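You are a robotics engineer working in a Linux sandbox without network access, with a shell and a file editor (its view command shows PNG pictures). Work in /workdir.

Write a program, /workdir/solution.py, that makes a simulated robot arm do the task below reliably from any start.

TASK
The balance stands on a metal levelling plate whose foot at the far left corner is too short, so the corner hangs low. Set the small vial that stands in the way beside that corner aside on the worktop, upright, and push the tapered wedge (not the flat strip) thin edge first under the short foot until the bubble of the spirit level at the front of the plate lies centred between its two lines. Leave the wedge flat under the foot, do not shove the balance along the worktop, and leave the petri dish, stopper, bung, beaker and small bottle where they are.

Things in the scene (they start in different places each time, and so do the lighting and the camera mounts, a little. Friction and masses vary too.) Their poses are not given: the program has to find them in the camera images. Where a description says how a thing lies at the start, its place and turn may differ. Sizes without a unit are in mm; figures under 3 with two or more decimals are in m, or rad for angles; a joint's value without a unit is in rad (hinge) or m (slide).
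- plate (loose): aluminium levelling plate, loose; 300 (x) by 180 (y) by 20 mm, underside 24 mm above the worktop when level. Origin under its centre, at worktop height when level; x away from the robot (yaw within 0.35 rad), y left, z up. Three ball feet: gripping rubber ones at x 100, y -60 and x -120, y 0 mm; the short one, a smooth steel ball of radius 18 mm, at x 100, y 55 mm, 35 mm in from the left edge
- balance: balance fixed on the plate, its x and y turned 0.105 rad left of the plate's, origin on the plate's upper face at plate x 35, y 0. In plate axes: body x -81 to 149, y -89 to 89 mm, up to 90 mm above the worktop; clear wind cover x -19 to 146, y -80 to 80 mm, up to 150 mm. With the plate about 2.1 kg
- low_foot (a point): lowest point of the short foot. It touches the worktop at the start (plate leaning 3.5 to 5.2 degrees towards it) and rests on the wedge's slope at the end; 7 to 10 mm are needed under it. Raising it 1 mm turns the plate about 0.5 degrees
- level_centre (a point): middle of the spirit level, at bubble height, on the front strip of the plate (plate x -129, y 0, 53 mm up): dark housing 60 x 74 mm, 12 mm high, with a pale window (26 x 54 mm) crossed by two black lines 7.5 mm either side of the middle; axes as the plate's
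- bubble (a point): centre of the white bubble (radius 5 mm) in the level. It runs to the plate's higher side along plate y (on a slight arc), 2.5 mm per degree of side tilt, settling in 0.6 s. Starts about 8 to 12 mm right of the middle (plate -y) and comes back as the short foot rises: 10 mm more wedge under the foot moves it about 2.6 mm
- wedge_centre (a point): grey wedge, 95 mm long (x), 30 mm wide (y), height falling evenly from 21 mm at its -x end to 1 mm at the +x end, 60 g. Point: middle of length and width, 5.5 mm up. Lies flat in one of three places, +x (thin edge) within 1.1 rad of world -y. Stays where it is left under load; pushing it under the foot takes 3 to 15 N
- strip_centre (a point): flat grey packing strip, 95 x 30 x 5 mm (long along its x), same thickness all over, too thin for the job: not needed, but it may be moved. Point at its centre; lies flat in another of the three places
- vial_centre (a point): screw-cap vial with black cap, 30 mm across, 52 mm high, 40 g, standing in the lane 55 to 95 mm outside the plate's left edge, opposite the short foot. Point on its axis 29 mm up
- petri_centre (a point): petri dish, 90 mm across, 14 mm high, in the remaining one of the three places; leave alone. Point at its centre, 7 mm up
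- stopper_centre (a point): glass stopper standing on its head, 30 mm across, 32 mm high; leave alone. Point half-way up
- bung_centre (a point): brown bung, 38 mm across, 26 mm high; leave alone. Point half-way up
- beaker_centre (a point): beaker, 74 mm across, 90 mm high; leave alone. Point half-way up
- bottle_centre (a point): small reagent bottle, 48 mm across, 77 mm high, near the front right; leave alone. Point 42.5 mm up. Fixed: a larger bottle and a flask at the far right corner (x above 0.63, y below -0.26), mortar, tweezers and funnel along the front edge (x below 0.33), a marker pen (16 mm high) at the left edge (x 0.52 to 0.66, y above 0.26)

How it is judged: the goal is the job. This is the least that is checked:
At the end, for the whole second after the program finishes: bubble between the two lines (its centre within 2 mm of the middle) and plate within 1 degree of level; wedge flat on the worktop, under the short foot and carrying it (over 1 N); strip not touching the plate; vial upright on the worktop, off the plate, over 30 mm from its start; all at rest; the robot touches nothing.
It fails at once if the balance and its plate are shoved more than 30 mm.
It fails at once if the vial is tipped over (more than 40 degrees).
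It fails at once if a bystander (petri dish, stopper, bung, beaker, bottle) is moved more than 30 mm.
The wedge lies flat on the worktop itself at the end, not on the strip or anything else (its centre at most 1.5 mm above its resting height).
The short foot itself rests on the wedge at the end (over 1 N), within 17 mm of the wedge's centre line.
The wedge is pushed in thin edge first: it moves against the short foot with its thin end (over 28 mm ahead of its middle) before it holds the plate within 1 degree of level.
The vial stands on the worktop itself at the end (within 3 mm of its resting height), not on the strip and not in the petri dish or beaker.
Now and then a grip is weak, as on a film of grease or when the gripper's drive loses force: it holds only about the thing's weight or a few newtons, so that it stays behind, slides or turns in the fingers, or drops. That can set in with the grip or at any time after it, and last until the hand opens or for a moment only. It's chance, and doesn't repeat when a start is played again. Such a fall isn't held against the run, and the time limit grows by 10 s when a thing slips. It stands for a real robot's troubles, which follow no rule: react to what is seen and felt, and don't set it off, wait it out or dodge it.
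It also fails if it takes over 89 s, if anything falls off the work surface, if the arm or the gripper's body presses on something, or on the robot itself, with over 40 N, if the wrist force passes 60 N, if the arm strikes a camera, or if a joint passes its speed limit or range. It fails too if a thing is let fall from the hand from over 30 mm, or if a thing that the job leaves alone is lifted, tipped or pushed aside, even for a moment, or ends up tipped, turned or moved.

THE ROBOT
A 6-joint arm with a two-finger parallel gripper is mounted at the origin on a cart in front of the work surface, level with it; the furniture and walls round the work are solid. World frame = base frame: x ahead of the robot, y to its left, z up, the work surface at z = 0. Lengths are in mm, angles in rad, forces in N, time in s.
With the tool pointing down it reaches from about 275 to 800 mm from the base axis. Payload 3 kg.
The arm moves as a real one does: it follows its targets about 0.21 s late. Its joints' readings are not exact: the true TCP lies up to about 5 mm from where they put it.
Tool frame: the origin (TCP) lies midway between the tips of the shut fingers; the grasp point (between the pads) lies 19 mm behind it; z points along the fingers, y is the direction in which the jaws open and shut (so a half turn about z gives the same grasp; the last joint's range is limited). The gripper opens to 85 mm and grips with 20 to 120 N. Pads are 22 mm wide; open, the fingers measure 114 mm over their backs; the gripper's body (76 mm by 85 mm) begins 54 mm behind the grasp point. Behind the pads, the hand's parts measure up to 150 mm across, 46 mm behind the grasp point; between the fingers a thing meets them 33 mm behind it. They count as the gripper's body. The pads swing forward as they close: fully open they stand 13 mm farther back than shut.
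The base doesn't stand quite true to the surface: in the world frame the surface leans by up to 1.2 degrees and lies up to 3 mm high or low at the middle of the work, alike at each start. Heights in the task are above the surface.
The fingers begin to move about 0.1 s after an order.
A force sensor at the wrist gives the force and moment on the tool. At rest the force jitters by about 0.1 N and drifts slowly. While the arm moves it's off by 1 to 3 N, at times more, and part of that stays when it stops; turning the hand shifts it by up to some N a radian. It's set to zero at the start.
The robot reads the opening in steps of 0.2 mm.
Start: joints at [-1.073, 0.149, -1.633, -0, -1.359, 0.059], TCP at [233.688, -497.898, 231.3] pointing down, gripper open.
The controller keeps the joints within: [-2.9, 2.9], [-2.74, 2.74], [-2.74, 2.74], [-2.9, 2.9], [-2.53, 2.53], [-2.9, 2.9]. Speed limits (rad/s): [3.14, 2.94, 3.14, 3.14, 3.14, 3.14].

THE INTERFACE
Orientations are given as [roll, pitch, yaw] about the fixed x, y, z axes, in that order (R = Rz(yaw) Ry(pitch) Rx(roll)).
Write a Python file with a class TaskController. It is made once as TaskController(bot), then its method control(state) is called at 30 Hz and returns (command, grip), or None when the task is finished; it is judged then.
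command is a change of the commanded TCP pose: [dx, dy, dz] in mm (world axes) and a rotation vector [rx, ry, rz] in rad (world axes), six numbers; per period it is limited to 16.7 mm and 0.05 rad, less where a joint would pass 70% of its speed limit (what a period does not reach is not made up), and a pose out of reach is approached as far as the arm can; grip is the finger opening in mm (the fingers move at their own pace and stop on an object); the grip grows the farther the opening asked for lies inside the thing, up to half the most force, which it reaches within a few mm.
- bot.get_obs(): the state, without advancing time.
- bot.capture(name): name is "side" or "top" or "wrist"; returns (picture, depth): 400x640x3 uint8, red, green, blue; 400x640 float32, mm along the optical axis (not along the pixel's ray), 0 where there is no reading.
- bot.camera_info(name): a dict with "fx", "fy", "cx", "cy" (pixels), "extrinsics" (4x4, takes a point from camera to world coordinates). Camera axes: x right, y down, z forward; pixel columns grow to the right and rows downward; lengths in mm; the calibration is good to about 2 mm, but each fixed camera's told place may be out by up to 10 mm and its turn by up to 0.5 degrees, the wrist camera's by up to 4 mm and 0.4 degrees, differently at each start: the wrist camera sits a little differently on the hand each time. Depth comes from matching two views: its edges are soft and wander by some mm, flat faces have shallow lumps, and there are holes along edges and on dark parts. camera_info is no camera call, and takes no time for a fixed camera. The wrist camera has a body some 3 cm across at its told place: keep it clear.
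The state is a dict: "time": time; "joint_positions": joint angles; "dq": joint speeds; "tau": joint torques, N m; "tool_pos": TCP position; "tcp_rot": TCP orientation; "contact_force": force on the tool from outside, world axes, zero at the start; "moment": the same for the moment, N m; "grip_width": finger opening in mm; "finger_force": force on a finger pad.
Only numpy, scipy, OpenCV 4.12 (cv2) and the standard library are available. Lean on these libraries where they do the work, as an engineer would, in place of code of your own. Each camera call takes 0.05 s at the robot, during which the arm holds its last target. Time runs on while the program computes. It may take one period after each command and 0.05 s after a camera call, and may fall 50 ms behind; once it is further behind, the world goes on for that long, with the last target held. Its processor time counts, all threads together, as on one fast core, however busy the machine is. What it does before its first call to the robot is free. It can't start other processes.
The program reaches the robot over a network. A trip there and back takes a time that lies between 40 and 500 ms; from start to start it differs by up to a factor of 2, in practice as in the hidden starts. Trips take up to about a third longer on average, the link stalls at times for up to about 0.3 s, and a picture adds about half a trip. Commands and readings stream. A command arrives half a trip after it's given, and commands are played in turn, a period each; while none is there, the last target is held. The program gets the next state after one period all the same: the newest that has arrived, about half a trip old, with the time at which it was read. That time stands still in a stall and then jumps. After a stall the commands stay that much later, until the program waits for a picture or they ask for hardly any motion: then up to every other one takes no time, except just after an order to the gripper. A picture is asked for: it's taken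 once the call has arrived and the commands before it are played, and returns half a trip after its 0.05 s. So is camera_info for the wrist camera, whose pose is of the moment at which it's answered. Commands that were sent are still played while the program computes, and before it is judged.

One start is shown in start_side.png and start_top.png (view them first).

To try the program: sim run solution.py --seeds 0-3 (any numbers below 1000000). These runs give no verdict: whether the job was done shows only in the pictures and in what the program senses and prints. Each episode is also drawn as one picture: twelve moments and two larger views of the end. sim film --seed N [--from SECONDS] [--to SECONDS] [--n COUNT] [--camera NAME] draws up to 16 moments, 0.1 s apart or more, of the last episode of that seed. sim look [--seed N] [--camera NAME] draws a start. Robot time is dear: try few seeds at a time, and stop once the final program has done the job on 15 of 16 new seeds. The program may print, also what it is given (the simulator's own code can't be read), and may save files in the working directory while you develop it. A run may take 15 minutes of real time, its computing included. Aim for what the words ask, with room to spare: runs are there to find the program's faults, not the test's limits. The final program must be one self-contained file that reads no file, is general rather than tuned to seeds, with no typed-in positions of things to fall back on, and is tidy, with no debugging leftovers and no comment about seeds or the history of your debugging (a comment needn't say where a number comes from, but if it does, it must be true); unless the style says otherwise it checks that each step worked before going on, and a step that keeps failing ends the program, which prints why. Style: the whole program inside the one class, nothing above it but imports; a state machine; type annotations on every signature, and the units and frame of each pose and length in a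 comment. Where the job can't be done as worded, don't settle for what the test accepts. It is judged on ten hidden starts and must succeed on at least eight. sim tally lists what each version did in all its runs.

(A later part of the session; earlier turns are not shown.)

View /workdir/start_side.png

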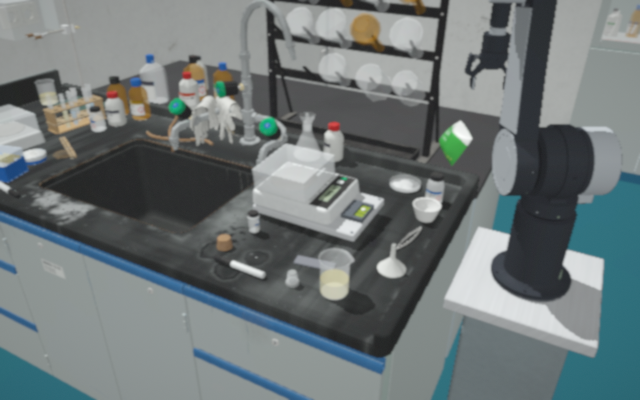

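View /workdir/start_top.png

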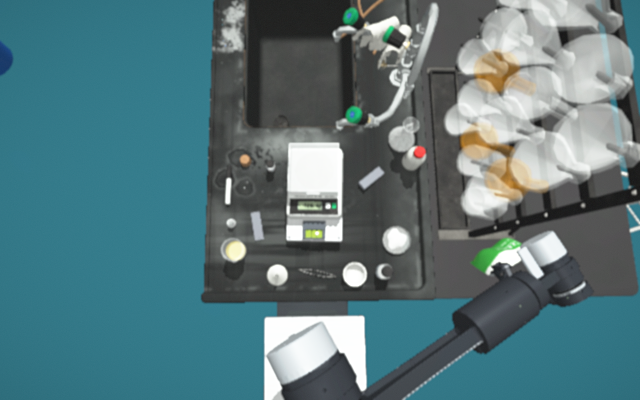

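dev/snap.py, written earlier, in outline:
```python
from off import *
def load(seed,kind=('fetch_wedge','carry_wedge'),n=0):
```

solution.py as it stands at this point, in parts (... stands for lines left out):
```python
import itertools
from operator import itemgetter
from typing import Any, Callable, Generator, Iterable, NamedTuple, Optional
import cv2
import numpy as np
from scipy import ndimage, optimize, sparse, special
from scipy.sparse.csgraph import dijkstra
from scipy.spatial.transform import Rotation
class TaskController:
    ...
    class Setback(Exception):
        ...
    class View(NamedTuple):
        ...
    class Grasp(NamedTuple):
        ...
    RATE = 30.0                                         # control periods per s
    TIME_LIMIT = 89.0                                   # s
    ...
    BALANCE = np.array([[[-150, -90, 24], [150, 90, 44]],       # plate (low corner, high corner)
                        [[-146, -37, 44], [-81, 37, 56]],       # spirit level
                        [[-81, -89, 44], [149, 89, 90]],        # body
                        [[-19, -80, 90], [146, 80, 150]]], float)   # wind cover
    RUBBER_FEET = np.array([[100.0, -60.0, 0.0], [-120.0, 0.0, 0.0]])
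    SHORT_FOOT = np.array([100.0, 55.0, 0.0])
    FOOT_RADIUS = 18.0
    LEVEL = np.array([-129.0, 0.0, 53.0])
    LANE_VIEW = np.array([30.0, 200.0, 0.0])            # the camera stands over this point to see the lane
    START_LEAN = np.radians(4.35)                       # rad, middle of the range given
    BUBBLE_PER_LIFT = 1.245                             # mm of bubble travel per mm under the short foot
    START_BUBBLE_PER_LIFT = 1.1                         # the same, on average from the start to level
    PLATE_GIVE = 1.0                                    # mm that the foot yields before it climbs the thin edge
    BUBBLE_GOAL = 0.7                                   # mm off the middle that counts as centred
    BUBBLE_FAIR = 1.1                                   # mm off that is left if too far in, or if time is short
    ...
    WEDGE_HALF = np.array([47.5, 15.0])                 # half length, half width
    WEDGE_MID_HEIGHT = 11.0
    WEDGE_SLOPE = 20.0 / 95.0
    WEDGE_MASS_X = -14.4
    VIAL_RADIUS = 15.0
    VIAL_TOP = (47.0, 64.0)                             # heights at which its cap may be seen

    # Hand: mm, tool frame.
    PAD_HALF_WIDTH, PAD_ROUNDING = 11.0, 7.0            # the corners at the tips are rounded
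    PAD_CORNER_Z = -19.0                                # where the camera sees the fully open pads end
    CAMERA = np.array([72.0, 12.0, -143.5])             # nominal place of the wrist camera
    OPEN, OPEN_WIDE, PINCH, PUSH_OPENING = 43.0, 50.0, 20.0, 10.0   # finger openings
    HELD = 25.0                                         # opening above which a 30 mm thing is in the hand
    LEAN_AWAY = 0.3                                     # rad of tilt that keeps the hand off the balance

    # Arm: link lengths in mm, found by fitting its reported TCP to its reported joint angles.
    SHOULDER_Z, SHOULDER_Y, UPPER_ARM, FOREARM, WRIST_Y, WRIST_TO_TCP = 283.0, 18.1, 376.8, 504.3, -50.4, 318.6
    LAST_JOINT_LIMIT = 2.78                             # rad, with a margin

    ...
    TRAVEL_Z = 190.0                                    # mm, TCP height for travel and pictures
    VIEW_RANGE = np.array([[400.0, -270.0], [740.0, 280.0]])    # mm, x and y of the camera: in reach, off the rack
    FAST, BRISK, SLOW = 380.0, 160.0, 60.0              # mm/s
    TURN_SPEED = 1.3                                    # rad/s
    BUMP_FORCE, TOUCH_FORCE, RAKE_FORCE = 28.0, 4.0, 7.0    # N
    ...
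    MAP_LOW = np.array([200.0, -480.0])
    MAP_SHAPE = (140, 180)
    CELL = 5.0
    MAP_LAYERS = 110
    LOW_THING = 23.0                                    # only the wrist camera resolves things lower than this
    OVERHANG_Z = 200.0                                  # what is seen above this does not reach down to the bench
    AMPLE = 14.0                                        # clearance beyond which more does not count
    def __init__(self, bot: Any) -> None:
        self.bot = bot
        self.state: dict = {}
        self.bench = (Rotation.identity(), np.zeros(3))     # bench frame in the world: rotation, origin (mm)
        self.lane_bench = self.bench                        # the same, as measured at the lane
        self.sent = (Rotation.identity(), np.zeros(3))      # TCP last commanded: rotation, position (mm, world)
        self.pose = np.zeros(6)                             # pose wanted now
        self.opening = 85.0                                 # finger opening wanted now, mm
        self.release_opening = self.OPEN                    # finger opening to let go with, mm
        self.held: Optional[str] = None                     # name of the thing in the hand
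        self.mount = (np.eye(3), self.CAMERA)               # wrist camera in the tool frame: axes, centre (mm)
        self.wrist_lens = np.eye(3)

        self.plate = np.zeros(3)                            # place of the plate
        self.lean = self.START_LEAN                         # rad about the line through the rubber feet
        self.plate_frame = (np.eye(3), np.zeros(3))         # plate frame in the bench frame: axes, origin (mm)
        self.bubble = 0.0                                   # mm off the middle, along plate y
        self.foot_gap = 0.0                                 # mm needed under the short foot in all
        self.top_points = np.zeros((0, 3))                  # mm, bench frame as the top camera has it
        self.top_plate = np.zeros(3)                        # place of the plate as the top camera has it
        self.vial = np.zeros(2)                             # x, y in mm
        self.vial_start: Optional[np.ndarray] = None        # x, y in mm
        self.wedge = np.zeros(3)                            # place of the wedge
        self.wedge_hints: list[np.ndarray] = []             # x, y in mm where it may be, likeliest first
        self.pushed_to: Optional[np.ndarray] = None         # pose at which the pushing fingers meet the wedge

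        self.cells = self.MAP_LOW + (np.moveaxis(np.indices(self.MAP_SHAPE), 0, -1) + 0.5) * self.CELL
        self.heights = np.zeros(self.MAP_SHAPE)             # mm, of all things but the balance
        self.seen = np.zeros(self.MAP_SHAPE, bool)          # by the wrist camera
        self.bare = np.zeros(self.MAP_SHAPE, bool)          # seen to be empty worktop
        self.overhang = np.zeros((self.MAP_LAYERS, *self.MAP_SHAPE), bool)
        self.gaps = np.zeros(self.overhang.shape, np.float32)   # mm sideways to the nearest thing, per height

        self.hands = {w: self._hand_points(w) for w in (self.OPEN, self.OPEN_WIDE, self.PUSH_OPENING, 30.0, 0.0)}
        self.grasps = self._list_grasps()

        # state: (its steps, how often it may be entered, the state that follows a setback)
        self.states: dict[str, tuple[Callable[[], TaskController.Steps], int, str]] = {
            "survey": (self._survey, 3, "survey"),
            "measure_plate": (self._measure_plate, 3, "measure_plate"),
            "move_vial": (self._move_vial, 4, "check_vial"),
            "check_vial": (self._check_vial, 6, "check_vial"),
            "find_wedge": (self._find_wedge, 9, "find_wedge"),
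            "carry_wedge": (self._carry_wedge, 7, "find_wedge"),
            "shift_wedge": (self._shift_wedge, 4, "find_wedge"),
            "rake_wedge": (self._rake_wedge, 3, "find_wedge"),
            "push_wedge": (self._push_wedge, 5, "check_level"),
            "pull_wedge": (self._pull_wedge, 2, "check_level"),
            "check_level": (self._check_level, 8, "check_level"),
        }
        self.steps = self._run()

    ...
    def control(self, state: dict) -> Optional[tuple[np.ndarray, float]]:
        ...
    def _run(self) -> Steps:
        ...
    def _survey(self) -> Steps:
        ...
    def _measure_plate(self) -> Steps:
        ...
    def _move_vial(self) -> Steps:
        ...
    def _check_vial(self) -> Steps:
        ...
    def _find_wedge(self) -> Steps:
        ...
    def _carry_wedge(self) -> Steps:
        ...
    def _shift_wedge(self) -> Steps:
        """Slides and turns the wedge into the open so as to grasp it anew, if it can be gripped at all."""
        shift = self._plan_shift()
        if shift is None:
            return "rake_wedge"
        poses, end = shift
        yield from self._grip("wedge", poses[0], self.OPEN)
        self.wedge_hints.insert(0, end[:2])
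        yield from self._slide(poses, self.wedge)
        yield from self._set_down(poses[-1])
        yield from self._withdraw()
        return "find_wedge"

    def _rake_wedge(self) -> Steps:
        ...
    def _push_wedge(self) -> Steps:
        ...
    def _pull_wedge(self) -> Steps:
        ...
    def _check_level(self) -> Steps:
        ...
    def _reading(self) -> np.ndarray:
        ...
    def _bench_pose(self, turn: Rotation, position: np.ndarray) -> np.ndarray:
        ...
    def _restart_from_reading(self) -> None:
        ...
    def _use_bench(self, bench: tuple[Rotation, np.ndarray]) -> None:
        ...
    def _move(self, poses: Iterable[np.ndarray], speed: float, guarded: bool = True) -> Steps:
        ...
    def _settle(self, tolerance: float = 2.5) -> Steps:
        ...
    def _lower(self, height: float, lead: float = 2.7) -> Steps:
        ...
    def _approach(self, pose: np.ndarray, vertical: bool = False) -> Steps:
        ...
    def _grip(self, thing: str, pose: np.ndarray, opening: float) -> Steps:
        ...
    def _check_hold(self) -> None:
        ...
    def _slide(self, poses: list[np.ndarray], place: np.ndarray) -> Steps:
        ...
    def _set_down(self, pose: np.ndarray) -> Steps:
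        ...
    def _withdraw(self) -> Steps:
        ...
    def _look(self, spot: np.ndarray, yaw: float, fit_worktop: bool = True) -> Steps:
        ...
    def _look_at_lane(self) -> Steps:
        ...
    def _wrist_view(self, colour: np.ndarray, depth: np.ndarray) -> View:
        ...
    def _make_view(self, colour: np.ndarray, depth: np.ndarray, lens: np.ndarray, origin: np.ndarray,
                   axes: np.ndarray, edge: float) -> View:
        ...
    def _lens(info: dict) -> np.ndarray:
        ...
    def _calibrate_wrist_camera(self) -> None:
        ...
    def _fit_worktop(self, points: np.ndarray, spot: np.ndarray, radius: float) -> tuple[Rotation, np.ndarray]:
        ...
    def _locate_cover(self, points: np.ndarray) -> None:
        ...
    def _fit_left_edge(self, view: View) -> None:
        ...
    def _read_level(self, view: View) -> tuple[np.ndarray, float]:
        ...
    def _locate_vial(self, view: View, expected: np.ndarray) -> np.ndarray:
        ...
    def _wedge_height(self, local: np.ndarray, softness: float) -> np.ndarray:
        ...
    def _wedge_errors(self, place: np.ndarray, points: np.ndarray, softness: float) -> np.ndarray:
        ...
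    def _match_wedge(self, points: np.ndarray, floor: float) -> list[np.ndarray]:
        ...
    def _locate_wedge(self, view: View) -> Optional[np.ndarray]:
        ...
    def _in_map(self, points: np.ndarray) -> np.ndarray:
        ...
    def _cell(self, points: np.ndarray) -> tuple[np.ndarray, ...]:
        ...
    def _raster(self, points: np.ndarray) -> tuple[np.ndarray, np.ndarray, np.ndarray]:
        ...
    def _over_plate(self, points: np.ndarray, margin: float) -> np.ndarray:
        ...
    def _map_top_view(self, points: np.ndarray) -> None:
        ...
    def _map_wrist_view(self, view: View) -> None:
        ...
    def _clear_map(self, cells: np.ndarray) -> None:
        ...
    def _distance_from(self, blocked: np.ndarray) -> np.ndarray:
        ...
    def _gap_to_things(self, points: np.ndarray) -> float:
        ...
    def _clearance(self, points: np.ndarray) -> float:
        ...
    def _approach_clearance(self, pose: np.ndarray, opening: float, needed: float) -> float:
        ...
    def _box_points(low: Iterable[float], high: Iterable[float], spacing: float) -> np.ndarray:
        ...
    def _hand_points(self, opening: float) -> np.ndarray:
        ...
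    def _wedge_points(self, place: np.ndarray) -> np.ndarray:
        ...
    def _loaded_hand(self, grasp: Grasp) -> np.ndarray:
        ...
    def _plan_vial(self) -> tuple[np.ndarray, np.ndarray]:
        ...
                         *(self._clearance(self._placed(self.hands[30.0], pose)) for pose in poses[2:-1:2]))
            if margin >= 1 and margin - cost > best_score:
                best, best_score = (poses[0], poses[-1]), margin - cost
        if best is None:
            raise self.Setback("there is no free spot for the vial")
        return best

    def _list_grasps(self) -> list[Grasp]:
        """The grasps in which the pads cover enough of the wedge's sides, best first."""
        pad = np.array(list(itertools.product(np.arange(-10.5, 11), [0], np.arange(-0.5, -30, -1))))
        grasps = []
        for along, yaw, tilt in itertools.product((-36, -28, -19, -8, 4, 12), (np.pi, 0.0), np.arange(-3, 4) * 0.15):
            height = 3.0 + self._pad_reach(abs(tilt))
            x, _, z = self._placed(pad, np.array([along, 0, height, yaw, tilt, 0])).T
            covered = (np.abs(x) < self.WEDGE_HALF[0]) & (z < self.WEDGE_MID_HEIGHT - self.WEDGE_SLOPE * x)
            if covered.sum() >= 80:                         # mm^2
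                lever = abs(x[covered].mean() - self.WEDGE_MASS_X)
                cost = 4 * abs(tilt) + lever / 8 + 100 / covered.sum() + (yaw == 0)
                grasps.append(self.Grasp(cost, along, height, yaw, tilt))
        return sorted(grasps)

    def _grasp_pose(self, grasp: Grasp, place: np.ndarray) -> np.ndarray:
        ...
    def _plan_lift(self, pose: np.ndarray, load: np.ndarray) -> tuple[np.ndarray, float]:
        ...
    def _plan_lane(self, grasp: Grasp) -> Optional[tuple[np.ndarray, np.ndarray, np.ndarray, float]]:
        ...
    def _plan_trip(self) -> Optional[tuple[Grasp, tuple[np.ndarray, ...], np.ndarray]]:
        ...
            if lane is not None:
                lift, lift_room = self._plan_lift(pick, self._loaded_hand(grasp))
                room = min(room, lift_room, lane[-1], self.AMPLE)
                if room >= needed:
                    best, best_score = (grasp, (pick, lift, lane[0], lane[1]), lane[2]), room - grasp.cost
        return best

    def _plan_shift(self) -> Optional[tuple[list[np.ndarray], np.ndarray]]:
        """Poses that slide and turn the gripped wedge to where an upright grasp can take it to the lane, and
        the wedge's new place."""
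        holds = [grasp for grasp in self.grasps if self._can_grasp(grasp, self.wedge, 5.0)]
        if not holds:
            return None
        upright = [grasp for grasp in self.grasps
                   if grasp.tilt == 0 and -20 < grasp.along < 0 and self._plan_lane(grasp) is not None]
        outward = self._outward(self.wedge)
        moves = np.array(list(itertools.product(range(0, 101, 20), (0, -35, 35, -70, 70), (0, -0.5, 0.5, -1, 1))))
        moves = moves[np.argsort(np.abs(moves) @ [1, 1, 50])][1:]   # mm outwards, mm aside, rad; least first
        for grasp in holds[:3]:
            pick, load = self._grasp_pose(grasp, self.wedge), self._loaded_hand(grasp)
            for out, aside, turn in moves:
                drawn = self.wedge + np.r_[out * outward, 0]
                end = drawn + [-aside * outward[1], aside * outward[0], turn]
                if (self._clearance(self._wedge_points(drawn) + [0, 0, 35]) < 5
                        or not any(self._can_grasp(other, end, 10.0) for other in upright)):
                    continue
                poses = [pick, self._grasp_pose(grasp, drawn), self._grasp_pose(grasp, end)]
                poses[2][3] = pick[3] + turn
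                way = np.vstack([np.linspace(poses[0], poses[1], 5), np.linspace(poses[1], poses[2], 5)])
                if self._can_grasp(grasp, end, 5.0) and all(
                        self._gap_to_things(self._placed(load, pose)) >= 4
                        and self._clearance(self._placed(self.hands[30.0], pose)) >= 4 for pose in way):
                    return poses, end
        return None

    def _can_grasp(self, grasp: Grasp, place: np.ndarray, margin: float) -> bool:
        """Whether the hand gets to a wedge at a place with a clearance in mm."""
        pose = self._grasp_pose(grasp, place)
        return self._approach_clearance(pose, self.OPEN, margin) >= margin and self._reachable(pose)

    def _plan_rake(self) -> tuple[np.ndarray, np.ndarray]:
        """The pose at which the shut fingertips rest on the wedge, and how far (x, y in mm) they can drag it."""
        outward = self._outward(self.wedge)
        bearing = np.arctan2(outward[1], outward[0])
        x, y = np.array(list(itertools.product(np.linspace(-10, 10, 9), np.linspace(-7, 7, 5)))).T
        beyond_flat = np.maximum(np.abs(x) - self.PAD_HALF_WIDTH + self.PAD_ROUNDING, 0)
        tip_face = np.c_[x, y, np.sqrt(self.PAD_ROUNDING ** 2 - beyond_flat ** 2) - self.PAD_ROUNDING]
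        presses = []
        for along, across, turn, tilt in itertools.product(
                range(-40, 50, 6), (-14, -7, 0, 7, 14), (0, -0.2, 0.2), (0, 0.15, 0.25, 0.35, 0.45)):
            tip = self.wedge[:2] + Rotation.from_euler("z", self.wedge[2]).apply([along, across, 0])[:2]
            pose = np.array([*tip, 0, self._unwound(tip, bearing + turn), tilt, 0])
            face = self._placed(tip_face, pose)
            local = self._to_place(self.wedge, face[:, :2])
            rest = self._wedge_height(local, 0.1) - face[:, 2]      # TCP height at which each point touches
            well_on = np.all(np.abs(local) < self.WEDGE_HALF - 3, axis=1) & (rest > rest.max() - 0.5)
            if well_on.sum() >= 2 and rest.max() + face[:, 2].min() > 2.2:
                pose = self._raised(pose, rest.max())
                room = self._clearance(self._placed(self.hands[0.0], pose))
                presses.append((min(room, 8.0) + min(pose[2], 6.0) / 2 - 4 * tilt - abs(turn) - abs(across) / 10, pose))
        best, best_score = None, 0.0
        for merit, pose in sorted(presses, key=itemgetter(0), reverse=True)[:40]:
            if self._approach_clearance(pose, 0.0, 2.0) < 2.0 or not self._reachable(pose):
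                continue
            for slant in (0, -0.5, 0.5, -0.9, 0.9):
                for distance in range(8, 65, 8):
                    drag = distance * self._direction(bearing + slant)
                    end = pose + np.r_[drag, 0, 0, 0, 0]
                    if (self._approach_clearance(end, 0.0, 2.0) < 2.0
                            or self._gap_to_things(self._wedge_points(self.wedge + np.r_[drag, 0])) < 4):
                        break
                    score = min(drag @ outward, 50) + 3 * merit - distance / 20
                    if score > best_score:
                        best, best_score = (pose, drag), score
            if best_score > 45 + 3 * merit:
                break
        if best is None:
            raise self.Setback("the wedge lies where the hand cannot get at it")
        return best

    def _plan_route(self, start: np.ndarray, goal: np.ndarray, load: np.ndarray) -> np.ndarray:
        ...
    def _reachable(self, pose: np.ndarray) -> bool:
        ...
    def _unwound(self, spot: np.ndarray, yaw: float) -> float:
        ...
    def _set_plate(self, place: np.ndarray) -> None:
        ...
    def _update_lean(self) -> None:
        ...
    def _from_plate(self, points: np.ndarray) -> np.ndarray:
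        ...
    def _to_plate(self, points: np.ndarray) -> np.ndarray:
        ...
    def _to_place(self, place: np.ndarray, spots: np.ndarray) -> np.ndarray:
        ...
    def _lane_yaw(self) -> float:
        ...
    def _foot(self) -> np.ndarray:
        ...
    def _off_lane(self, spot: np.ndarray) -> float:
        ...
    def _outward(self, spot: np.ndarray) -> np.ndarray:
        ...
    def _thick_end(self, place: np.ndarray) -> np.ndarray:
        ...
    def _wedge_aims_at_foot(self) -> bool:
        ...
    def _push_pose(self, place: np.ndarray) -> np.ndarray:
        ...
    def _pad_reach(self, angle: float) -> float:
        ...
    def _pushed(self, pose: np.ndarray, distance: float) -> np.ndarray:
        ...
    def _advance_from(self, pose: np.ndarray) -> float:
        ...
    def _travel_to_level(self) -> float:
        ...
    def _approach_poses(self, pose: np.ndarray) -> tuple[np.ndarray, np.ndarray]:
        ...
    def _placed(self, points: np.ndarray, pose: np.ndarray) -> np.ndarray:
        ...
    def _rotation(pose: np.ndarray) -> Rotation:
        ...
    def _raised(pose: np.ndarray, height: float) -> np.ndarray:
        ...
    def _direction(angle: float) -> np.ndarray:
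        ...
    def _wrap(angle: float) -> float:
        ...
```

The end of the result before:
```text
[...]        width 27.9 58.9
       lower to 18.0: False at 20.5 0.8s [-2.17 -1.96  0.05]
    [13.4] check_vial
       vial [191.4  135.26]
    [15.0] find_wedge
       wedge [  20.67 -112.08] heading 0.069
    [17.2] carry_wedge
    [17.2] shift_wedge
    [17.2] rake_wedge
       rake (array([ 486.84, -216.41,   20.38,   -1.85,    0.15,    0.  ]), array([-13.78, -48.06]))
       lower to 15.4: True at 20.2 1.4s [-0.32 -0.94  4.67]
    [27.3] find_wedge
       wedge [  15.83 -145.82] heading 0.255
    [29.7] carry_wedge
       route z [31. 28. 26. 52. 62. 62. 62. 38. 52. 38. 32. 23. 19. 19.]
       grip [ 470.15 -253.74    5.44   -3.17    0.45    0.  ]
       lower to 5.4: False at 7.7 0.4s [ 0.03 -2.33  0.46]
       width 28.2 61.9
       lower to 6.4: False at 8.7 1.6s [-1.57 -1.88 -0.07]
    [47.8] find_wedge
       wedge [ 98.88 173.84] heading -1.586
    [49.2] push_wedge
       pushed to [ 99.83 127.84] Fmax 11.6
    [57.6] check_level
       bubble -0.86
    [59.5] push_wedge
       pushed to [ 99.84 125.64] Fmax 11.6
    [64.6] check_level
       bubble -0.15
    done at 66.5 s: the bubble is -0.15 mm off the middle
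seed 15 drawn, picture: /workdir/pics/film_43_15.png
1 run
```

```bash
cd /workdir/dev; nproc; cat > synth.py <<'E'
from snap import *
import copy,multiprocessing as mp
base,_=load('208');b2,_=load('207')
H=np.maximum(base.heights,b2.heights);X,Y=np.moveaxis(base.cells,-1,0)
H[(X>370)&(X<760)&(Y>-365)&(Y<250)&~((X>610)&(Y<-270))&(H<70)]=0
def make(i):
    r=np.random.default_rng(i);c=copy.deepcopy(base.__dict__ and None) or TC(None)
    c.overhang=base.overhang|b2.overhang;c.heights=H.copy();c.seen[:]=True;c.lean=r.uniform(.061,.09)
    c._set_plate(np.array([r.uniform(525,580),r.uniform(-140,30),r.uniform(-.33,.33)]))
    P=[np.array([r.uniform(500,690),r.uniform(-270,-150)]),np.array([r.uniform(390,480),r.uniform(-265,-160)])]
    k=r.integers(2);c.wedge=np.r_[P[k],r.uniform(-2.7,-.4)]
    if np.linalg.norm(P[0]-P[1])<105: return None
    W=c._wedge_points(c.wedge)
    if np.linalg.norm(c._to_plate(W)[:,:2]-[100,-60],axis=1).min()<18: return None
    if r.random()<.5: m=np.linalg.norm(c.cells-P[1-k],axis=-1)<47;h=14
    else: m=np.all(np.abs(c._to_place(np.r_[P[1-k],r.uniform(-2.7,-.4)],c.cells))<[49,17],axis=-1);h=6
    c.heights[m]=np.maximum(c.heights[m],h)
    c.heights[np.linalg.norm(c.cells-c._from_plate(np.array([190,140,0.]))[:2],axis=-1)<17]=58
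    c._clear_map(np.zeros(c.MAP_SHAPE,bool))
    if c._gap_to_things(W)<3: return None
    return c
def one(i):
    c=make(i)
    if c is None: return None
    loc=c._to_place(c.plate,c.wedge[:2]);hd=c._wrap(c.wedge[2]-c.plate[2]);out=-90-c._to_plate(c._wedge_points(c.wedge))[:,1].min()
    seq=[];t=time.process_time()
    for _ in range(3):
        if c._plan_trip(): seq.append('trip');break
        sh=c._plan_shift()
        if sh: seq.append('shift');c.wedge=sh[-1];continue
        try: p,d=c._plan_rake()
        except TC.Setback: seq.append('none');break
        down=d@c._direction(c.wedge[2])/np.linalg.norm(d)
        seq.append('rake(%d,%.1f,z%.0f)'%(np.linalg.norm(d),down,p[2]));c.wedge=c.wedge+np.r_[d,0]
    return i,loc,hd,out,seq,time.process_time()-t
if __name__=='__main__':
    with mp.Pool() as p: R=[r for r in p.map(one,range(int(sys.argv[1])),4) if r]
    import collections
    print(len(R),collections.Counter(r[4][0][:4] for r in R), 'end trip',sum(r[4][-1]=='trip' for r in R))
    for r in sorted(R,key=lambda r:r[3]):
        if r[4]!=['trip']:print(r[0],r[1].round(),'hd %.2f out %.0f'%r[2:4],*r[4],'%.1fs'%r[5])
E
OMP_NUM_THREADS=1 OPENBLAS_NUM_THREADS=1 python3 synth.py 400
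```

```text
4
326 Counter({'trip': 242, 'rake': 54, 'none': 20, 'shif': 10}) end trip 297
126 [-119.   -0.] hd -2.73 out -57 rake(64,0.6,z5) rake(55,0.9,z13) trip 3.0s
153 [  9. -38.] hd -2.92 out -27 none 0.6s
329 [-81. -36.] hd -2.78 out -24 none 0.5s
27 [140. -40.] hd -0.41 out -17 none 0.5s
203 [ 23. -38.] hd -0.49 out -17 none 0.5s
287 [ 83. -29.] hd -2.30 out -15 none 0.7s
22 [ 48. -32.] hd -1.52 out -10 none 0.7s
366 [-95. -34.] hd -1.83 out -7 none 0.6s
374 [-104.  -38.] hd -2.27 out -6 none 0.4s
82 [-12. -53.] hd -2.68 out -2 none 0.7s
113 [ 51. -39.] hd -1.14 out -2 none 0.8s
20 [-152.  -40.] hd -1.68 out -1 rake(56,0.1,z7) none 1.2s
149 [-113.  -41.] hd -1.80 out 1 none 0.6s
59 [-176.  -57.] hd -0.47 out 2 rake(64,-0.2,z20) shift trip 3.3s
141 [ 34. -52.] hd -0.70 out 4 none 0.6s
276 [-113.  -52.] hd -0.87 out 7 none 0.5s
250 [-48. -53.] hd -2.33 out 8 none 0.5s
235 [162. -59.] hd -0.66 out 10 none 0.6s
208 [-98. -58.] hd -2.39 out 11 none 0.6s
16 [-74. -59.] hd -0.75 out 12 none 0.5s
103 [-138.  -55.] hd -1.93 out 15 rake(64,-0.5,z3) rake(56,1.0,z17) rake(8,-0.1,z20) 5.9s
351 [-149.  -64.] hd -0.69 out 15 rake(64,-0.4,z20) trip 0.6s
0 [-73. -82.] hd -0.23 out 18 none 0.4s
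227 [-152.  -66.] hd -2.20 out 22 rake(40,0.6,z6) rake(63,1.0,z20) rake(24,0.9,z20) 2.2s
100 [153. -65.] hd -1.96 out 24 none 0.7s
34 [ 11. -78.] hd -0.58 out 27 rake(40,0.1,z4) rake(64,0.9,z10) shift 2.0s
64 [-66. -79.] hd -2.50 out 29 rake(64,0.9,z4) trip 0.9s
269 [-163.  -70.] hd -1.90 out 29 rake(56,-0.2,z6) trip 0.9s
191 [-148.  -72.] hd -1.33 out 31 rake(63,-0.7,z20) rake(24,-0.9,z20) none 2.5s
229 [ 53. -78.] hd -0.78 out 32 none 0.6s
362 [ 60. -75.] hd -1.71 out 34 rake(64,0.9,z5) trip 1.1s
389 [-49. -79.] hd -0.97 out 36 rake(56,0.4,z5) trip 0.9s
304 [-42. -97.] hd -2.70 out 41 rake(55,0.4,z7) trip 0.7s
55 [-107.  -83.] hd -1.39 out 42 rake(56,1.0,z6) trip 0.9s
334 [ 24. -95.] hd -0.53 out 42 rake(48,0.0,z6) rake(56,-0.4,z20) trip 2.7s
289 [161. -93.] hd -0.59 out 42 rake(8,0.1,z7) rake(63,-0.3,z11) trip 1.2s
105 [-110.  -84.] hd -2.05 out 43 rake(64,1.0,z4) trip 1.1s
107 [-139.  -86.] hd -0.98 out 44 rake(56,0.8,z6) trip 0.8s
348 [-123.  -94.] hd -0.63 out 44 rake(56,0.6,z7) trip 0.7s
281 [ -6. -87.] hd -1.91 out 46 rake(48,0.9,z6) trip 1.1s
44 [-37. -89.] hd -1.59 out 47 shift trip 0.8s
263 [-110.  -88.] hd -1.93 out 47 rake(56,0.9,z5) trip 0.7s
274 [-170.  -91.] hd -0.94 out 48 rake(55,-0.1,z20) shift trip 1.2s
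173 [  12. -101.] hd -0.52 out 48 rake(56,0.9,z7) rake(56,0.0,z20) trip 1.6s
133 [-94. -90.] hd -1.35 out 49 rake(56,1.0,z7) trip 0.9s
152 [-70. -93.] hd -1.22 out 52 rake(40,0.9,z7) shift trip 2.2s
346 [ 24. -94.] hd -1.34 out 53 rake(48,0.7,z7) trip 1.9s
240 [-109.  -96.] hd -1.79 out 55 rake(64,0.8,z7) trip 1.9s
26 [-107. -105.] hd -2.44 out 57 rake(56,0.9,z8) trip 0.6s
231 [  38. -103.] hd -2.21 out 60 rake(64,1.0,z7) trip 1.3s
198 [-144. -114.] hd -0.60 out 63 rake(64,0.9,z21) trip 0.8s
228 [-107. -126.] hd -0.30 out 64 rake(56,0.3,z20) trip 0.6s
237 [-159. -107.] hd -1.59 out 65 rake(56,0.9,z12) trip 1.0s
345 [ 126. -124.] hd -0.35 out 65 rake(55,0.3,z16) trip 0.6s
143 [  44. -115.] hd -2.51 out 65 rake(55,0.6,z11) trip 0.8s
279 [ -12. -114.] hd -2.45 out 66 rake(48,0.9,z10) trip 3.2s
158 [-154. -113.] hd -0.79 out 66 rake(56,0.7,z20) trip 0.8s
214 [-103. -108.] hd -1.37 out 67 rake(8,1.0,z11) trip 0.9s
368 [-105. -122.] hd -0.50 out 68 rake(56,0.5,z14) trip 0.8s
233 [-161. -111.] hd -1.53 out 69 rake(64,0.9,z12) trip 1.5s
60 [ 107. -113.] hd -2.29 out 69 rake(47,0.8,z12) rake(8,0.3,z17) none 3.5s
95 [  11. -111.] hd -1.66 out 69 shift trip 0.5s
75 [ -76. -130.] hd -2.79 out 70 rake(56,0.3,z20) trip 0.8s
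120 [  71. -113.] hd -1.32 out 72 rake(56,1.0,z11) trip 1.8s
375 [-146. -135.] hd -0.33 out 74 shift trip 0.4s
90 [-103. -129.] hd -2.65 out 74 rake(56,0.5,z17) trip 0.8s
258 [  69. -140.] hd -0.22 out 75 rake(56,0.2,z20) trip 0.7s
106 [-105. -128.] hd -2.55 out 77 rake(56,0.9,z16) trip 2.9s
259 [ -10. -137.] hd -2.73 out 79 rake(56,0.4,z21) trip 0.8s
298 [   5. -142.] hd -2.83 out 80 rake(56,0.3,z20) trip 0.8s
12 [  18. -134.] hd -0.51 out 80 rake(56,0.5,z19) trip 0.9s
43 [  58. -122.] hd -1.89 out 82 rake(32,1.0,z13) trip 2.2s
51 [ 133. -125.] hd -1.39 out 84 rake(64,0.5,z14) trip 1.5s
41 [  68. -127.] hd -1.49 out 85 shift trip 0.5s
63 [ -42. -143.] hd -0.43 out 86 rake(56,0.8,z21) trip 1.2s
364 [-110. -129.] hd -0.98 out 86 shift trip 0.4s
47 [ 157. -134.] hd -2.03 out 93 rake(64,0.9,z15) trip 2.2s
327 [ 158. -186.] hd -0.31 out 125 shift trip 1.6s
257 [  52. -206.] hd -2.88 out 142 shift trip 0.5s
93 [  80. -198.] hd -2.58 out 145 rake(32,0.5,z20) none 2.5s
92 [-115. -198.] hd -2.49 out 148 shift trip 4.4s
49 [  51. -200.] hd -2.52 out 149 shift shift trip 2.4s
177 [ 108. -213.] hd -1.26 out 173 shift shift shift 7.2s
262 [  54. -292.] hd -2.78 out 231 rake(23,1.0,z19) none 1.6s
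```

```bash
cd /workdir/dev; cat ed.py; cat > cov.py <<'E'
from synth import *
import itertools
ids=[103,351,0,227,100,34,64,269,191,229,362,389,304,55,334,289,105,107,348,281,263,274,173,133,152,346,240,26,231,198,228,237,345,143,279,158,214,368,233,60,75,120,90,258,106,259,298,12,43,51,63,47,93,262,'208','10','26','15']
def f(i):
    c=make(i) if isinstance(i,int) else load(i)[0];res=[]
    c.hands[63.0]=c._hand_points(63.0);c.hands[38.]=c._hand_points(38.)
    for skews,op in (((0,),43.),((.3,-.3),50.),((.6,-.6),63.)):
        best=None
        for along,sk,fl,tilt in itertools.product((-28,-19,-8,4,12,20,28,36),skews,(np.pi,0),(0,.08,-.08,.15,-.15,.22,-.22,.3,-.3,.38,-.38,.45,-.45)):
            p=c._grasp_pose(TC.Grasp(0,along,1.5+c._pad_reach(abs(tilt)),fl+sk,tilt),c.wedge)
            if c._approach_clearance(p,op,3.5)>=3.5 and c._reachable(p): best=(along,sk,round(fl),tilt);break
        res.append(best)
    return i,c._to_place(c.plate,c.wedge[:2]).round(),round(c._wrap(c.wedge[2]-c.plate[2]),2),round(-90-c._to_plate(c._wedge_points(c.wedge))[:,1].min()),res
if __name__=='__main__':
    with mp.Pool() as p:
        for r in p.map(f,ids):print(*r)
E
OMP_NUM_THREADS=1 OPENBLAS_NUM_THREADS=1 python3 cov.py
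```

```text
s=open('/workdir/solution.py').read()
def R(a,b,n=1):
    global s
    assert s.count(a)==n,(a,s.count(a)); s=s.replace(a,b)
def between(a,b,new):
    global s
    i=s.index(a);j=s.index(b,i);s=s[:i]+new+s[j:]
def save(): open('/workdir/solution.py','w').write(s)
103 [-138.  -55.] -1.93 15 [None, (36, -0.3, 3, -0.38), (28, -0.6, 3, -0.38)]
351 [-149.  -64.] -0.69 15 [None, None, (-28, 0.6, 3, 0.3)]
0 [-73. -82.] -0.23 18 [None, None, None]
227 [-152.  -66.] -2.2 22 [(20, 0, 3, -0.38), (12, -0.3, 3, -0.38), (4, -0.6, 3, -0.38)]
100 [153. -65.] -1.96 24 [None, None, None]
34 [ 11. -78.] -0.58 27 [None, None, None]
64 [-66. -79.] -2.5 29 [None, None, None]
269 [-163.  -70.] -1.9 29 [(20, 0, 3, -0.3), (12, -0.3, 3, -0.3), (4, -0.6, 3, -0.3)]
191 [-148.  -72.] -1.33 31 [None, (28, -0.3, 3, -0.15), (12, -0.6, 3, -0.45)]
229 [ 53. -78.] -0.78 32 [None, None, None]
362 [ 60. -75.] -1.71 34 [(28, 0, 0, 0.3), (36, 0.3, 0, 0.15), None]
389 [-49. -79.] -0.97 36 [None, (36, -0.3, 0, 0.3), (20, -0.6, 0, 0.3)]
304 [-42. -97.] -2.7 41 [None, None, None]
55 [-107.  -83.] -1.39 42 [(20, 0, 3, -0.3), (20, -0.3, 3, -0.22), (28, -0.6, 3, -0.38)]
334 [ 24. -95.] -0.53 42 [None, None, None]
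289 [161. -93.] -0.59 42 [None, None, (28, -0.6, 3, -0.22)]
105 [-110.  -84.] -2.05 43 [(28, 0, 3, -0.3), (20, 0.3, 3, -0.22), (20, 0.6, 3, -0.22)]
107 [-139.  -86.] -0.98 44 [None, (28, -0.3, 3, -0.3), (12, -0.6, 3, -0.3)]
348 [-123.  -94.] -0.63 44 [None, None, (28, -0.6, 3, -0.38)]
281 [ -6. -87.] -1.91 46 [(28, 0, 0, 0.3), (12, 0.3, 0, 0.3), (28, 0.6, 0, 0.15)]
263 [-110.  -88.] -1.93 47 [(20, 0, 3, -0.3), (12, 0.3, 3, -0.22), (28, 0.6, 3, -0.15)]
274 [-170.  -91.] -0.94 48 [(36, 0, 0, 0.45), (28, -0.3, 3, -0.22), (-28, 0.6, 0, -0.08)]
173 [  12. -101.] -0.52 48 [None, None, None]
133 [-94. -90.] -1.35 49 [(20, 0, 3, -0.22), (12, -0.3, 3, -0.22), (28, -0.6, 3, -0.3)]
152 [-70. -93.] -1.22 52 [(28, 0, 3, -0.15), (20, -0.3, 3, -0.08), (28, -0.6, 0, 0.08)]
346 [ 24. -94.] -1.34 53 [(20, 0, 0, 0.15), (12, -0.3, 0, 0.22), (28, -0.6, 0, 0.15)]
240 [-109.  -96.] -1.79 55 [(4, 0, 3, -0.38), (4, 0.3, 3, -0.22), (20, 0.6, 3, -0.3)]
26 [-107. -105.] -2.44 57 [(28, 0, 3, -0.3), (20, 0.3, 3, -0.15), (12, 0.6, 3, -0.08)]
231 [  38. -103.] -2.21 60 [(36, 0, 3, -0.22), (20, 0.3, 0, 0.15), (4, 0.6, 0, 0.15)]
198 [-144. -114.] -0.6 63 [None, (-28, 0.3, 0, -0.38), (-28, 0.6, 3, 0)]
228 [-107. -126.] -0.3 64 [None, (36, -0.3, 0, 0.45), (4, -0.6, 3, -0.38)]
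237 [-159. -107.] -1.59 65 [(20, 0, 3, 0.3), (-19, -0.3, 3, -0.3), (-28, -0.6, 3, -0.3)]
345 [ 126. -124.] -0.35 65 [(36, 0, 3, 0), (12, -0.3, 0, 0.15), (-8, -0.6, 3, -0.45)]
143 [  44. -115.] -2.51 65 [(28, 0, 3, -0.45), (12, 0.3, 3, -0.45), (-8, 0.6, 3, -0.45)]
279 [ -12. -114.] -2.45 66 [(28, 0, 3, -0.38), (20, 0.3, 3, -0.3), (4, 0.6, 0, 0.15)]
158 [-154. -113.] -0.79 66 [(20, 0, 0, 0.45), (4, -0.3, 3, -0.38), (-28, 0.6, 0, -0.15)]
214 [-103. -108.] -1.37 67 [(4, 0, 3, -0.15), (4, -0.3, 3, -0.08), (20, -0.6, 3, 0)]
368 [-105. -122.] -0.5 68 [(36, 0, 0, 0.38), (12, -0.3, 0, 0.45), (-19, -0.6, 3, -0.45)]
233 [-161. -111.] -1.53 69 [(-8, 0, 3, -0.15), (-19, -0.3, 3, -0.22), (-28, -0.6, 3, -0.22)]
60 [ 107. -113.] -2.29 69 [(28, 0, 3, -0.22), (20, 0.3, 3, -0.3), (4, 0.6, 0, 0.08)]
75 [ -76. -130.] -2.79 70 [(36, 0, 3, -0.38), (12, 0.3, 3, -0.45), (-28, 0.6, 3, -0.38)]
120 [  71. -113.] -1.32 72 [(4, 0, 0, 0.08), (-8, -0.3, 0, 0.15), (4, -0.6, 0, 0.22)]
90 [-103. -129.] -2.65 74 [(20, 0, 3, -0.38), (4, 0.3, 3, -0.38), (-28, 0.6, 3, -0.45)]
258 [  69. -140.] -0.22 75 [None, (28, -0.3, 3, -0.22), (-28, -0.6, 3, -0.38)]
106 [-105. -128.] -2.55 77 [(12, 0, 3, -0.38), (-8, 0.3, 3, -0.45), (-19, 0.6, 3, -0.22)]
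259 [ -10. -137.] -2.73 79 [(12, 0, 3, -0.45), (-8, 0.3, 3, -0.38), (-28, 0.6, 3, -0.3)]
298 [   5. -142.] -2.83 80 [(12, 0, 3, -0.38), (-19, 0.3, 3, -0.45), (-28, 0.6, 3, -0.22)]
12 [  18. -134.] -0.51 80 [None, (36, -0.3, 0, -0.08), (-8, -0.6, 0, 0.08)]
43 [  58. -122.] -1.89 82 [(4, 0, 0, 0), (-8, 0.3, 0, 0), (12, 0.6, 0, -0.08)]
51 [ 133. -125.] -1.39 84 [(12, 0, 0, -0.15), (-19, -0.3, 0, 0.15), (20, 0.6, 0, -0.15)]
63 [ -42. -143.] -0.43 86 [(28, 0, 0, 0), (-8, -0.3, 0, 0.22), (-19, -0.6, 3, -0.08)]
47 [ 157. -134.] -2.03 93 [None, (-28, 0.3, 0, 0.15), (-8, 0.6, 0, 0)]
93 [  80. -198.] -2.58 145 [None, (-28, 0.3, 3, 0), (-28, 0.6, 3, 0.08)]
262 [  54. -292.] -2.78 231 [None, None, None]
208 [  23. -125.] -2.24 81 [(12, 0, 0, 0.15), (-8, 0.3, 0, 0.22), (-19, 0.6, 0, 0.15)]
10 [ 25. -96.] -0.9 52 [None, None, (20, -0.6, 0, 0.08)]
26 [ 13. -61.] -1.35 21 [None, None, None]
15 [  21. -112.] 0.07 40 [None, None, None]
```

```bash
cd /workdir/dev; cat > p1.py <<'E'
from ed import *
import ed
R('''    HELD = 25.0  ''','''    SKEW_OPENINGS = {0.0: OPEN, 0.3: OPEN_WIDE, 0.6: 63.0}      # rad between jaws and wedge: opening it takes
    HELD = 25.0  ''')
R('''        self.hands = {w: self._hand_points(w) for w in (self.OPEN, self.OPEN_WIDE, self.PUSH_OPENING, 30.0, 0.0)}
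        self.grasps = self._list_grasps()
''','''        self.hands = {w: self._hand_points(w) for w in (*self.SKEW_OPENINGS.values(), self.PUSH_OPENING, 30.0, 0.0)}
        self.grasps = self._list_grasps((-36, -28, -19, -8, 4, 12), 3.0, 80)        # firm enough to carry it
        self.pinches = self.grasps + self._list_grasps((12, 20, 28), 0.5, 55)       # firm enough to slide it
''')
R('''        poses, end = shift
        yield from self._grip("wedge", poses[0], self.OPEN)
''','''        opening, poses, end = shift
        yield from self._grip("wedge", poses[0], opening)
        self.release_opening = self.OPEN
''')
R('''    def _list_grasps(self) -> list[Grasp]:
        """The grasps in which the pads cover enough of the wedge's sides, best first."""''','''    def _list_grasps(self, alongs: Iterable[float], gap: float, least_cover: float) -> list[Grasp]:
        """The grasps, best first, at some x (mm, wedge frame) with the pads a gap (mm) above the worktop, in
        which they cover enough (mm^2) of the wedge's sides."""''')
R('itertools.product((-36, -28, -19, -8, 4, 12), (np.pi, 0.0), np.arange(-3, 4) * 0.15)','itertools.product(alongs, (np.pi, 0.0), np.arange(-3, 4) * 0.15)')
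R('height = 3.0 + self._pad_reach(abs(tilt))','height = gap + self._pad_reach(abs(tilt))')
R('if covered.sum() >= 80:                         # mm^2','if covered.sum() >= least_cover:')
between('    def _plan_shift(','    def _plan_rake(','''    def _find_holds(self) -> Generator[tuple[Grasp, float, np.ndarray], None, None]:
        """Pinches that get at the wedge, best first, each with its finger opening (mm) and the wedge's place
        once it is held: jaws that close askew turn it."""
        skews = sorted({side * skew for skew in self.SKEW_OPENINGS for side in (1, -1)})
        for _, grasp, skew in sorted((g.cost + 4 * abs(s), g, s) for g in self.pinches for s in skews):
            heading, opening = self.wedge[2] + skew, self.SKEW_OPENINGS[abs(skew)]
            swing = grasp.along * (self._direction(self.wedge[2]) - self._direction(heading))
            place = np.r_[self.wedge[:2] + swing, heading]
            if self._can_grasp(grasp, place, 4.0, opening) and (skew == 0 or self._wedge_fits(place)):
                yield grasp, opening, place

    def _plan_shift(self) -> Optional[tuple[float, list[np.ndarray], np.ndarray]]:
        """A finger opening (mm) to take the wedge with, poses that slide and turn it to where an upright grasp
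        can take it to the lane, and its new place."""
        upright = [grasp for grasp in self.grasps
                   if grasp.tilt == 0 and -20 < grasp.along < 0 and self._plan_lane(grasp) is not None]
        outward = self._outward(self.wedge)
        moves = np.array(list(itertools.product(range(0, 121, 20), (0, -35, 35, -70, 70), (0, -0.5, 0.5, -1, 1))))
        moves = moves[np.argsort(np.abs(moves) @ [1, 1, 50])][1:]   # mm outwards, mm aside, rad; least first
        for grasp, opening, held in itertools.islice(self._find_holds(), 6):
            pick, farthest = self._grasp_pose(grasp, held), np.inf
            for out, aside, turn in moves:
                drawn = held + np.r_[out * outward, 0]
                end = drawn + [-aside * outward[1], aside * outward[0], turn]
                if (out >= farthest or self._clearance(self._wedge_points(end) + [0, 0, 35]) < 5
                        or not self._wedge_fits(end)
                        or not any(self._can_grasp(other, end, 10.0, self.OPEN) for other in upright)):
                    continue
                if not self._can_slide(grasp, held, drawn):
                    farthest = out
                elif self._can_slide(grasp, drawn, end) and self._can_grasp(grasp, end, 4.0, self.OPEN):
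                    poses = [pick, self._grasp_pose(grasp, drawn), self._grasp_pose(grasp, end)]
                    poses[1][3], poses[2][3] = pick[3], pick[3] + turn
                    return opening, poses, end
        return None

    def _can_grasp(self, grasp: Grasp, place: np.ndarray, margin: float, opening: float) -> bool:
        """Whether the hand gets to a wedge at a place with a clearance in mm, its fingers open this far (mm)."""
        pose = self._grasp_pose(grasp, place)
        return self._approach_clearance(pose, opening, margin) >= margin and self._reachable(pose)

    def _can_slide(self, grasp: Grasp, start: np.ndarray, end: np.ndarray) -> bool:
        """Whether the hand and the wedge in it are clear of everything on the way from one place to another."""
        return all(self._wedge_fits(place)
                   and self._clearance(self._placed(self.hands[30.0], self._grasp_pose(grasp, place))) >= 4
                   for place in np.linspace(end, start, 5)[:-1])

    def _wedge_fits(self, place: np.ndarray) -> bool:
        """Whether a wedge at a place is clear of the things on the worktop and of the plate's rubber feet."""
        points = self._wedge_points(place)
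        from_feet = np.linalg.norm(self._to_plate(points)[:, None] - self.RUBBER_FEET, axis=-1)
        return self._gap_to_things(points) >= 4 and from_feet.min() > self.FOOT_RADIUS

''')
save()
E
python3 p1.py; OMP_NUM_THREADS=1 OPENBLAS_NUM_THREADS=1 python3 synth.py 400 | awk 'NR==1 || $7>12 || $8>12' | cut -c1-150
```

```text
326 Counter({'trip': 242, 'shif': 38, 'rake': 26, 'none': 20}) end trip 297
126 [-119.   -0.] hd -2.73 out -57 rake(64,0.6,z5) shift trip 3.2s
153 [  9. -38.] hd -2.92 out -27 none 1.1s
329 [-81. -36.] hd -2.78 out -24 none 1.2s
27 [140. -40.] hd -0.41 out -17 none 1.1s
203 [ 23. -38.] hd -0.49 out -17 none 1.0s
287 [ 83. -29.] hd -2.30 out -15 none 1.2s
22 [ 48. -32.] hd -1.52 out -10 none 1.4s
366 [-95. -34.] hd -1.83 out -7 none 1.2s
374 [-104.  -38.] hd -2.27 out -6 none 0.9s
82 [-12. -53.] hd -2.68 out -2 none 1.0s
113 [ 51. -39.] hd -1.14 out -2 none 1.4s
20 [-152.  -40.] hd -1.68 out -1 rake(56,0.1,z7) none 3.1s
149 [-113.  -41.] hd -1.80 out 1 none 1.0s
59 [-176.  -57.] hd -0.47 out 2 rake(64,-0.2,z20) shift shift 4.3s
141 [ 34. -52.] hd -0.70 out 4 none 1.2s
276 [-113.  -52.] hd -0.87 out 7 none 1.2s
250 [-48. -53.] hd -2.33 out 8 none 1.2s
235 [162. -59.] hd -0.66 out 10 none 1.2s
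208 [-98. -58.] hd -2.39 out 11 none 1.0s
16 [-74. -59.] hd -0.75 out 12 none 1.2s
103 [-138.  -55.] hd -1.93 out 15 rake(64,-0.5,z3) rake(56,1.0,z17) shift 4.9s
351 [-149.  -64.] hd -0.69 out 15 rake(64,-0.4,z20) trip 1.7s
0 [-73. -82.] hd -0.23 out 18 none 1.3s
227 [-152.  -66.] hd -2.20 out 22 rake(40,0.6,z6) rake(63,1.0,z20) rake(24,0.9,z20) 5.3s
100 [153. -65.] hd -1.96 out 24 none 1.4s
34 [ 11. -78.] hd -0.58 out 27 rake(40,0.1,z4) rake(64,0.9,z10) shift 2.9s
64 [-66. -79.] hd -2.50 out 29 rake(64,0.9,z4) trip 1.5s
269 [-163.  -70.] hd -1.90 out 29 shift trip 0.7s
191 [-148.  -72.] hd -1.33 out 31 rake(63,-0.7,z20) rake(24,-0.9,z20) none 4.6s
229 [ 53. -78.] hd -0.78 out 32 none 1.1s
362 [ 60. -75.] hd -1.71 out 34 rake(64,0.9,z5) trip 1.7s
389 [-49. -79.] hd -0.97 out 36 rake(56,0.4,z5) trip 1.8s
304 [-42. -97.] hd -2.70 out 41 rake(55,0.4,z7) trip 1.4s
55 [-107.  -83.] hd -1.39 out 42 shift trip 0.8s
334 [ 24. -95.] hd -0.53 out 42 rake(48,0.0,z6) shift trip 2.1s
289 [161. -93.] hd -0.59 out 42 rake(8,0.1,z7) rake(63,-0.3,z11) trip 2.8s
105 [-110.  -84.] hd -2.05 out 43 rake(64,1.0,z4) trip 1.4s
107 [-139.  -86.] hd -0.98 out 44 shift trip 1.1s
348 [-123.  -94.] hd -0.63 out 44 rake(56,0.6,z7) trip 1.3s
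281 [ -6. -87.] hd -1.91 out 46 rake(48,0.9,z6) trip 2.0s
44 [-37. -89.] hd -1.59 out 47 shift trip 1.2s
263 [-110.  -88.] hd -1.93 out 47 shift trip 0.7s
274 [-170.  -91.] hd -0.94 out 48 shift trip 0.8s
173 [  12. -101.] hd -0.52 out 48 rake(56,0.9,z7) shift trip 2.0s
133 [-94. -90.] hd -1.35 out 49 shift trip 0.8s
152 [-70. -93.] hd -1.22 out 52 rake(40,0.9,z7) shift trip 2.7s
346 [ 24. -94.] hd -1.34 out 53 rake(48,0.7,z7) trip 3.3s
240 [-109.  -96.] hd -1.79 out 55 shift trip 0.7s
26 [-107. -105.] hd -2.44 out 57 rake(56,0.9,z8) trip 2.1s
231 [  38. -103.] hd -2.21 out 60 rake(64,1.0,z7) trip 2.4s
198 [-144. -114.] hd -0.60 out 63 shift trip 0.5s
228 [-107. -126.] hd -0.30 out 64 shift trip 0.6s
237 [-159. -107.] hd -1.59 out 65 shift trip 0.5s
345 [ 126. -124.] hd -0.35 out 65 shift trip 0.9s
143 [  44. -115.] hd -2.51 out 65 shift trip 0.9s
279 [ -12. -114.] hd -2.45 out 66 shift trip 0.8s
158 [-154. -113.] hd -0.79 out 66 shift trip 0.5s
214 [-103. -108.] hd -1.37 out 67 shift trip 0.8s
368 [-105. -122.] hd -0.50 out 68 shift trip 0.4s
233 [-161. -111.] hd -1.53 out 69 shift trip 0.6s
60 [ 107. -113.] hd -2.29 out 69 rake(47,0.8,z12) rake(8,0.3,z17) none 4.8s
95 [  11. -111.] hd -1.66 out 69 shift trip 0.7s
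75 [ -76. -130.] hd -2.79 out 70 shift trip 0.5s
120 [  71. -113.] hd -1.32 out 72 shift trip 0.8s
375 [-146. -135.] hd -0.33 out 74 shift trip 0.3s
90 [-103. -129.] hd -2.65 out 74 shift trip 0.4s
258 [  69. -140.] hd -0.22 out 75 shift trip 0.5s
106 [-105. -128.] hd -2.55 out 77 shift trip 0.4s
259 [ -10. -137.] hd -2.73 out 79 shift trip 0.5s
298 [   5. -142.] hd -2.83 out 80 shift trip 0.5s
12 [  18. -134.] hd -0.51 out 80 shift trip 0.6s
43 [  58. -122.] hd -1.89 out 82 shift rake(31,0.8,z16) trip 3.7s
51 [ 133. -125.] hd -1.39 out 84 rake(64,0.5,z14) trip 2.3s
41 [  68. -127.] hd -1.49 out 85 shift trip 0.6s
63 [ -42. -143.] hd -0.43 out 86 shift trip 0.4s
364 [-110. -129.] hd -0.98 out 86 shift trip 0.6s
47 [ 157. -134.] hd -2.03 out 93 rake(64,0.9,z15) trip 2.8s
327 [ 158. -186.] hd -0.31 out 125 shift trip 1.4s
257 [  52. -206.] hd -2.88 out 142 shift trip 0.4s
93 [  80. -198.] hd -2.58 out 145 shift trip 0.5s
92 [-115. -198.] hd -2.49 out 148 shift trip 4.5s
49 [  51. -200.] hd -2.52 out 149 shift trip 0.4s
177 [ 108. -213.] hd -1.26 out 173 shift shift shift 7.2s
262 [  54. -292.] hd -2.78 out 231 rake(23,1.0,z19) none 3.1s
```

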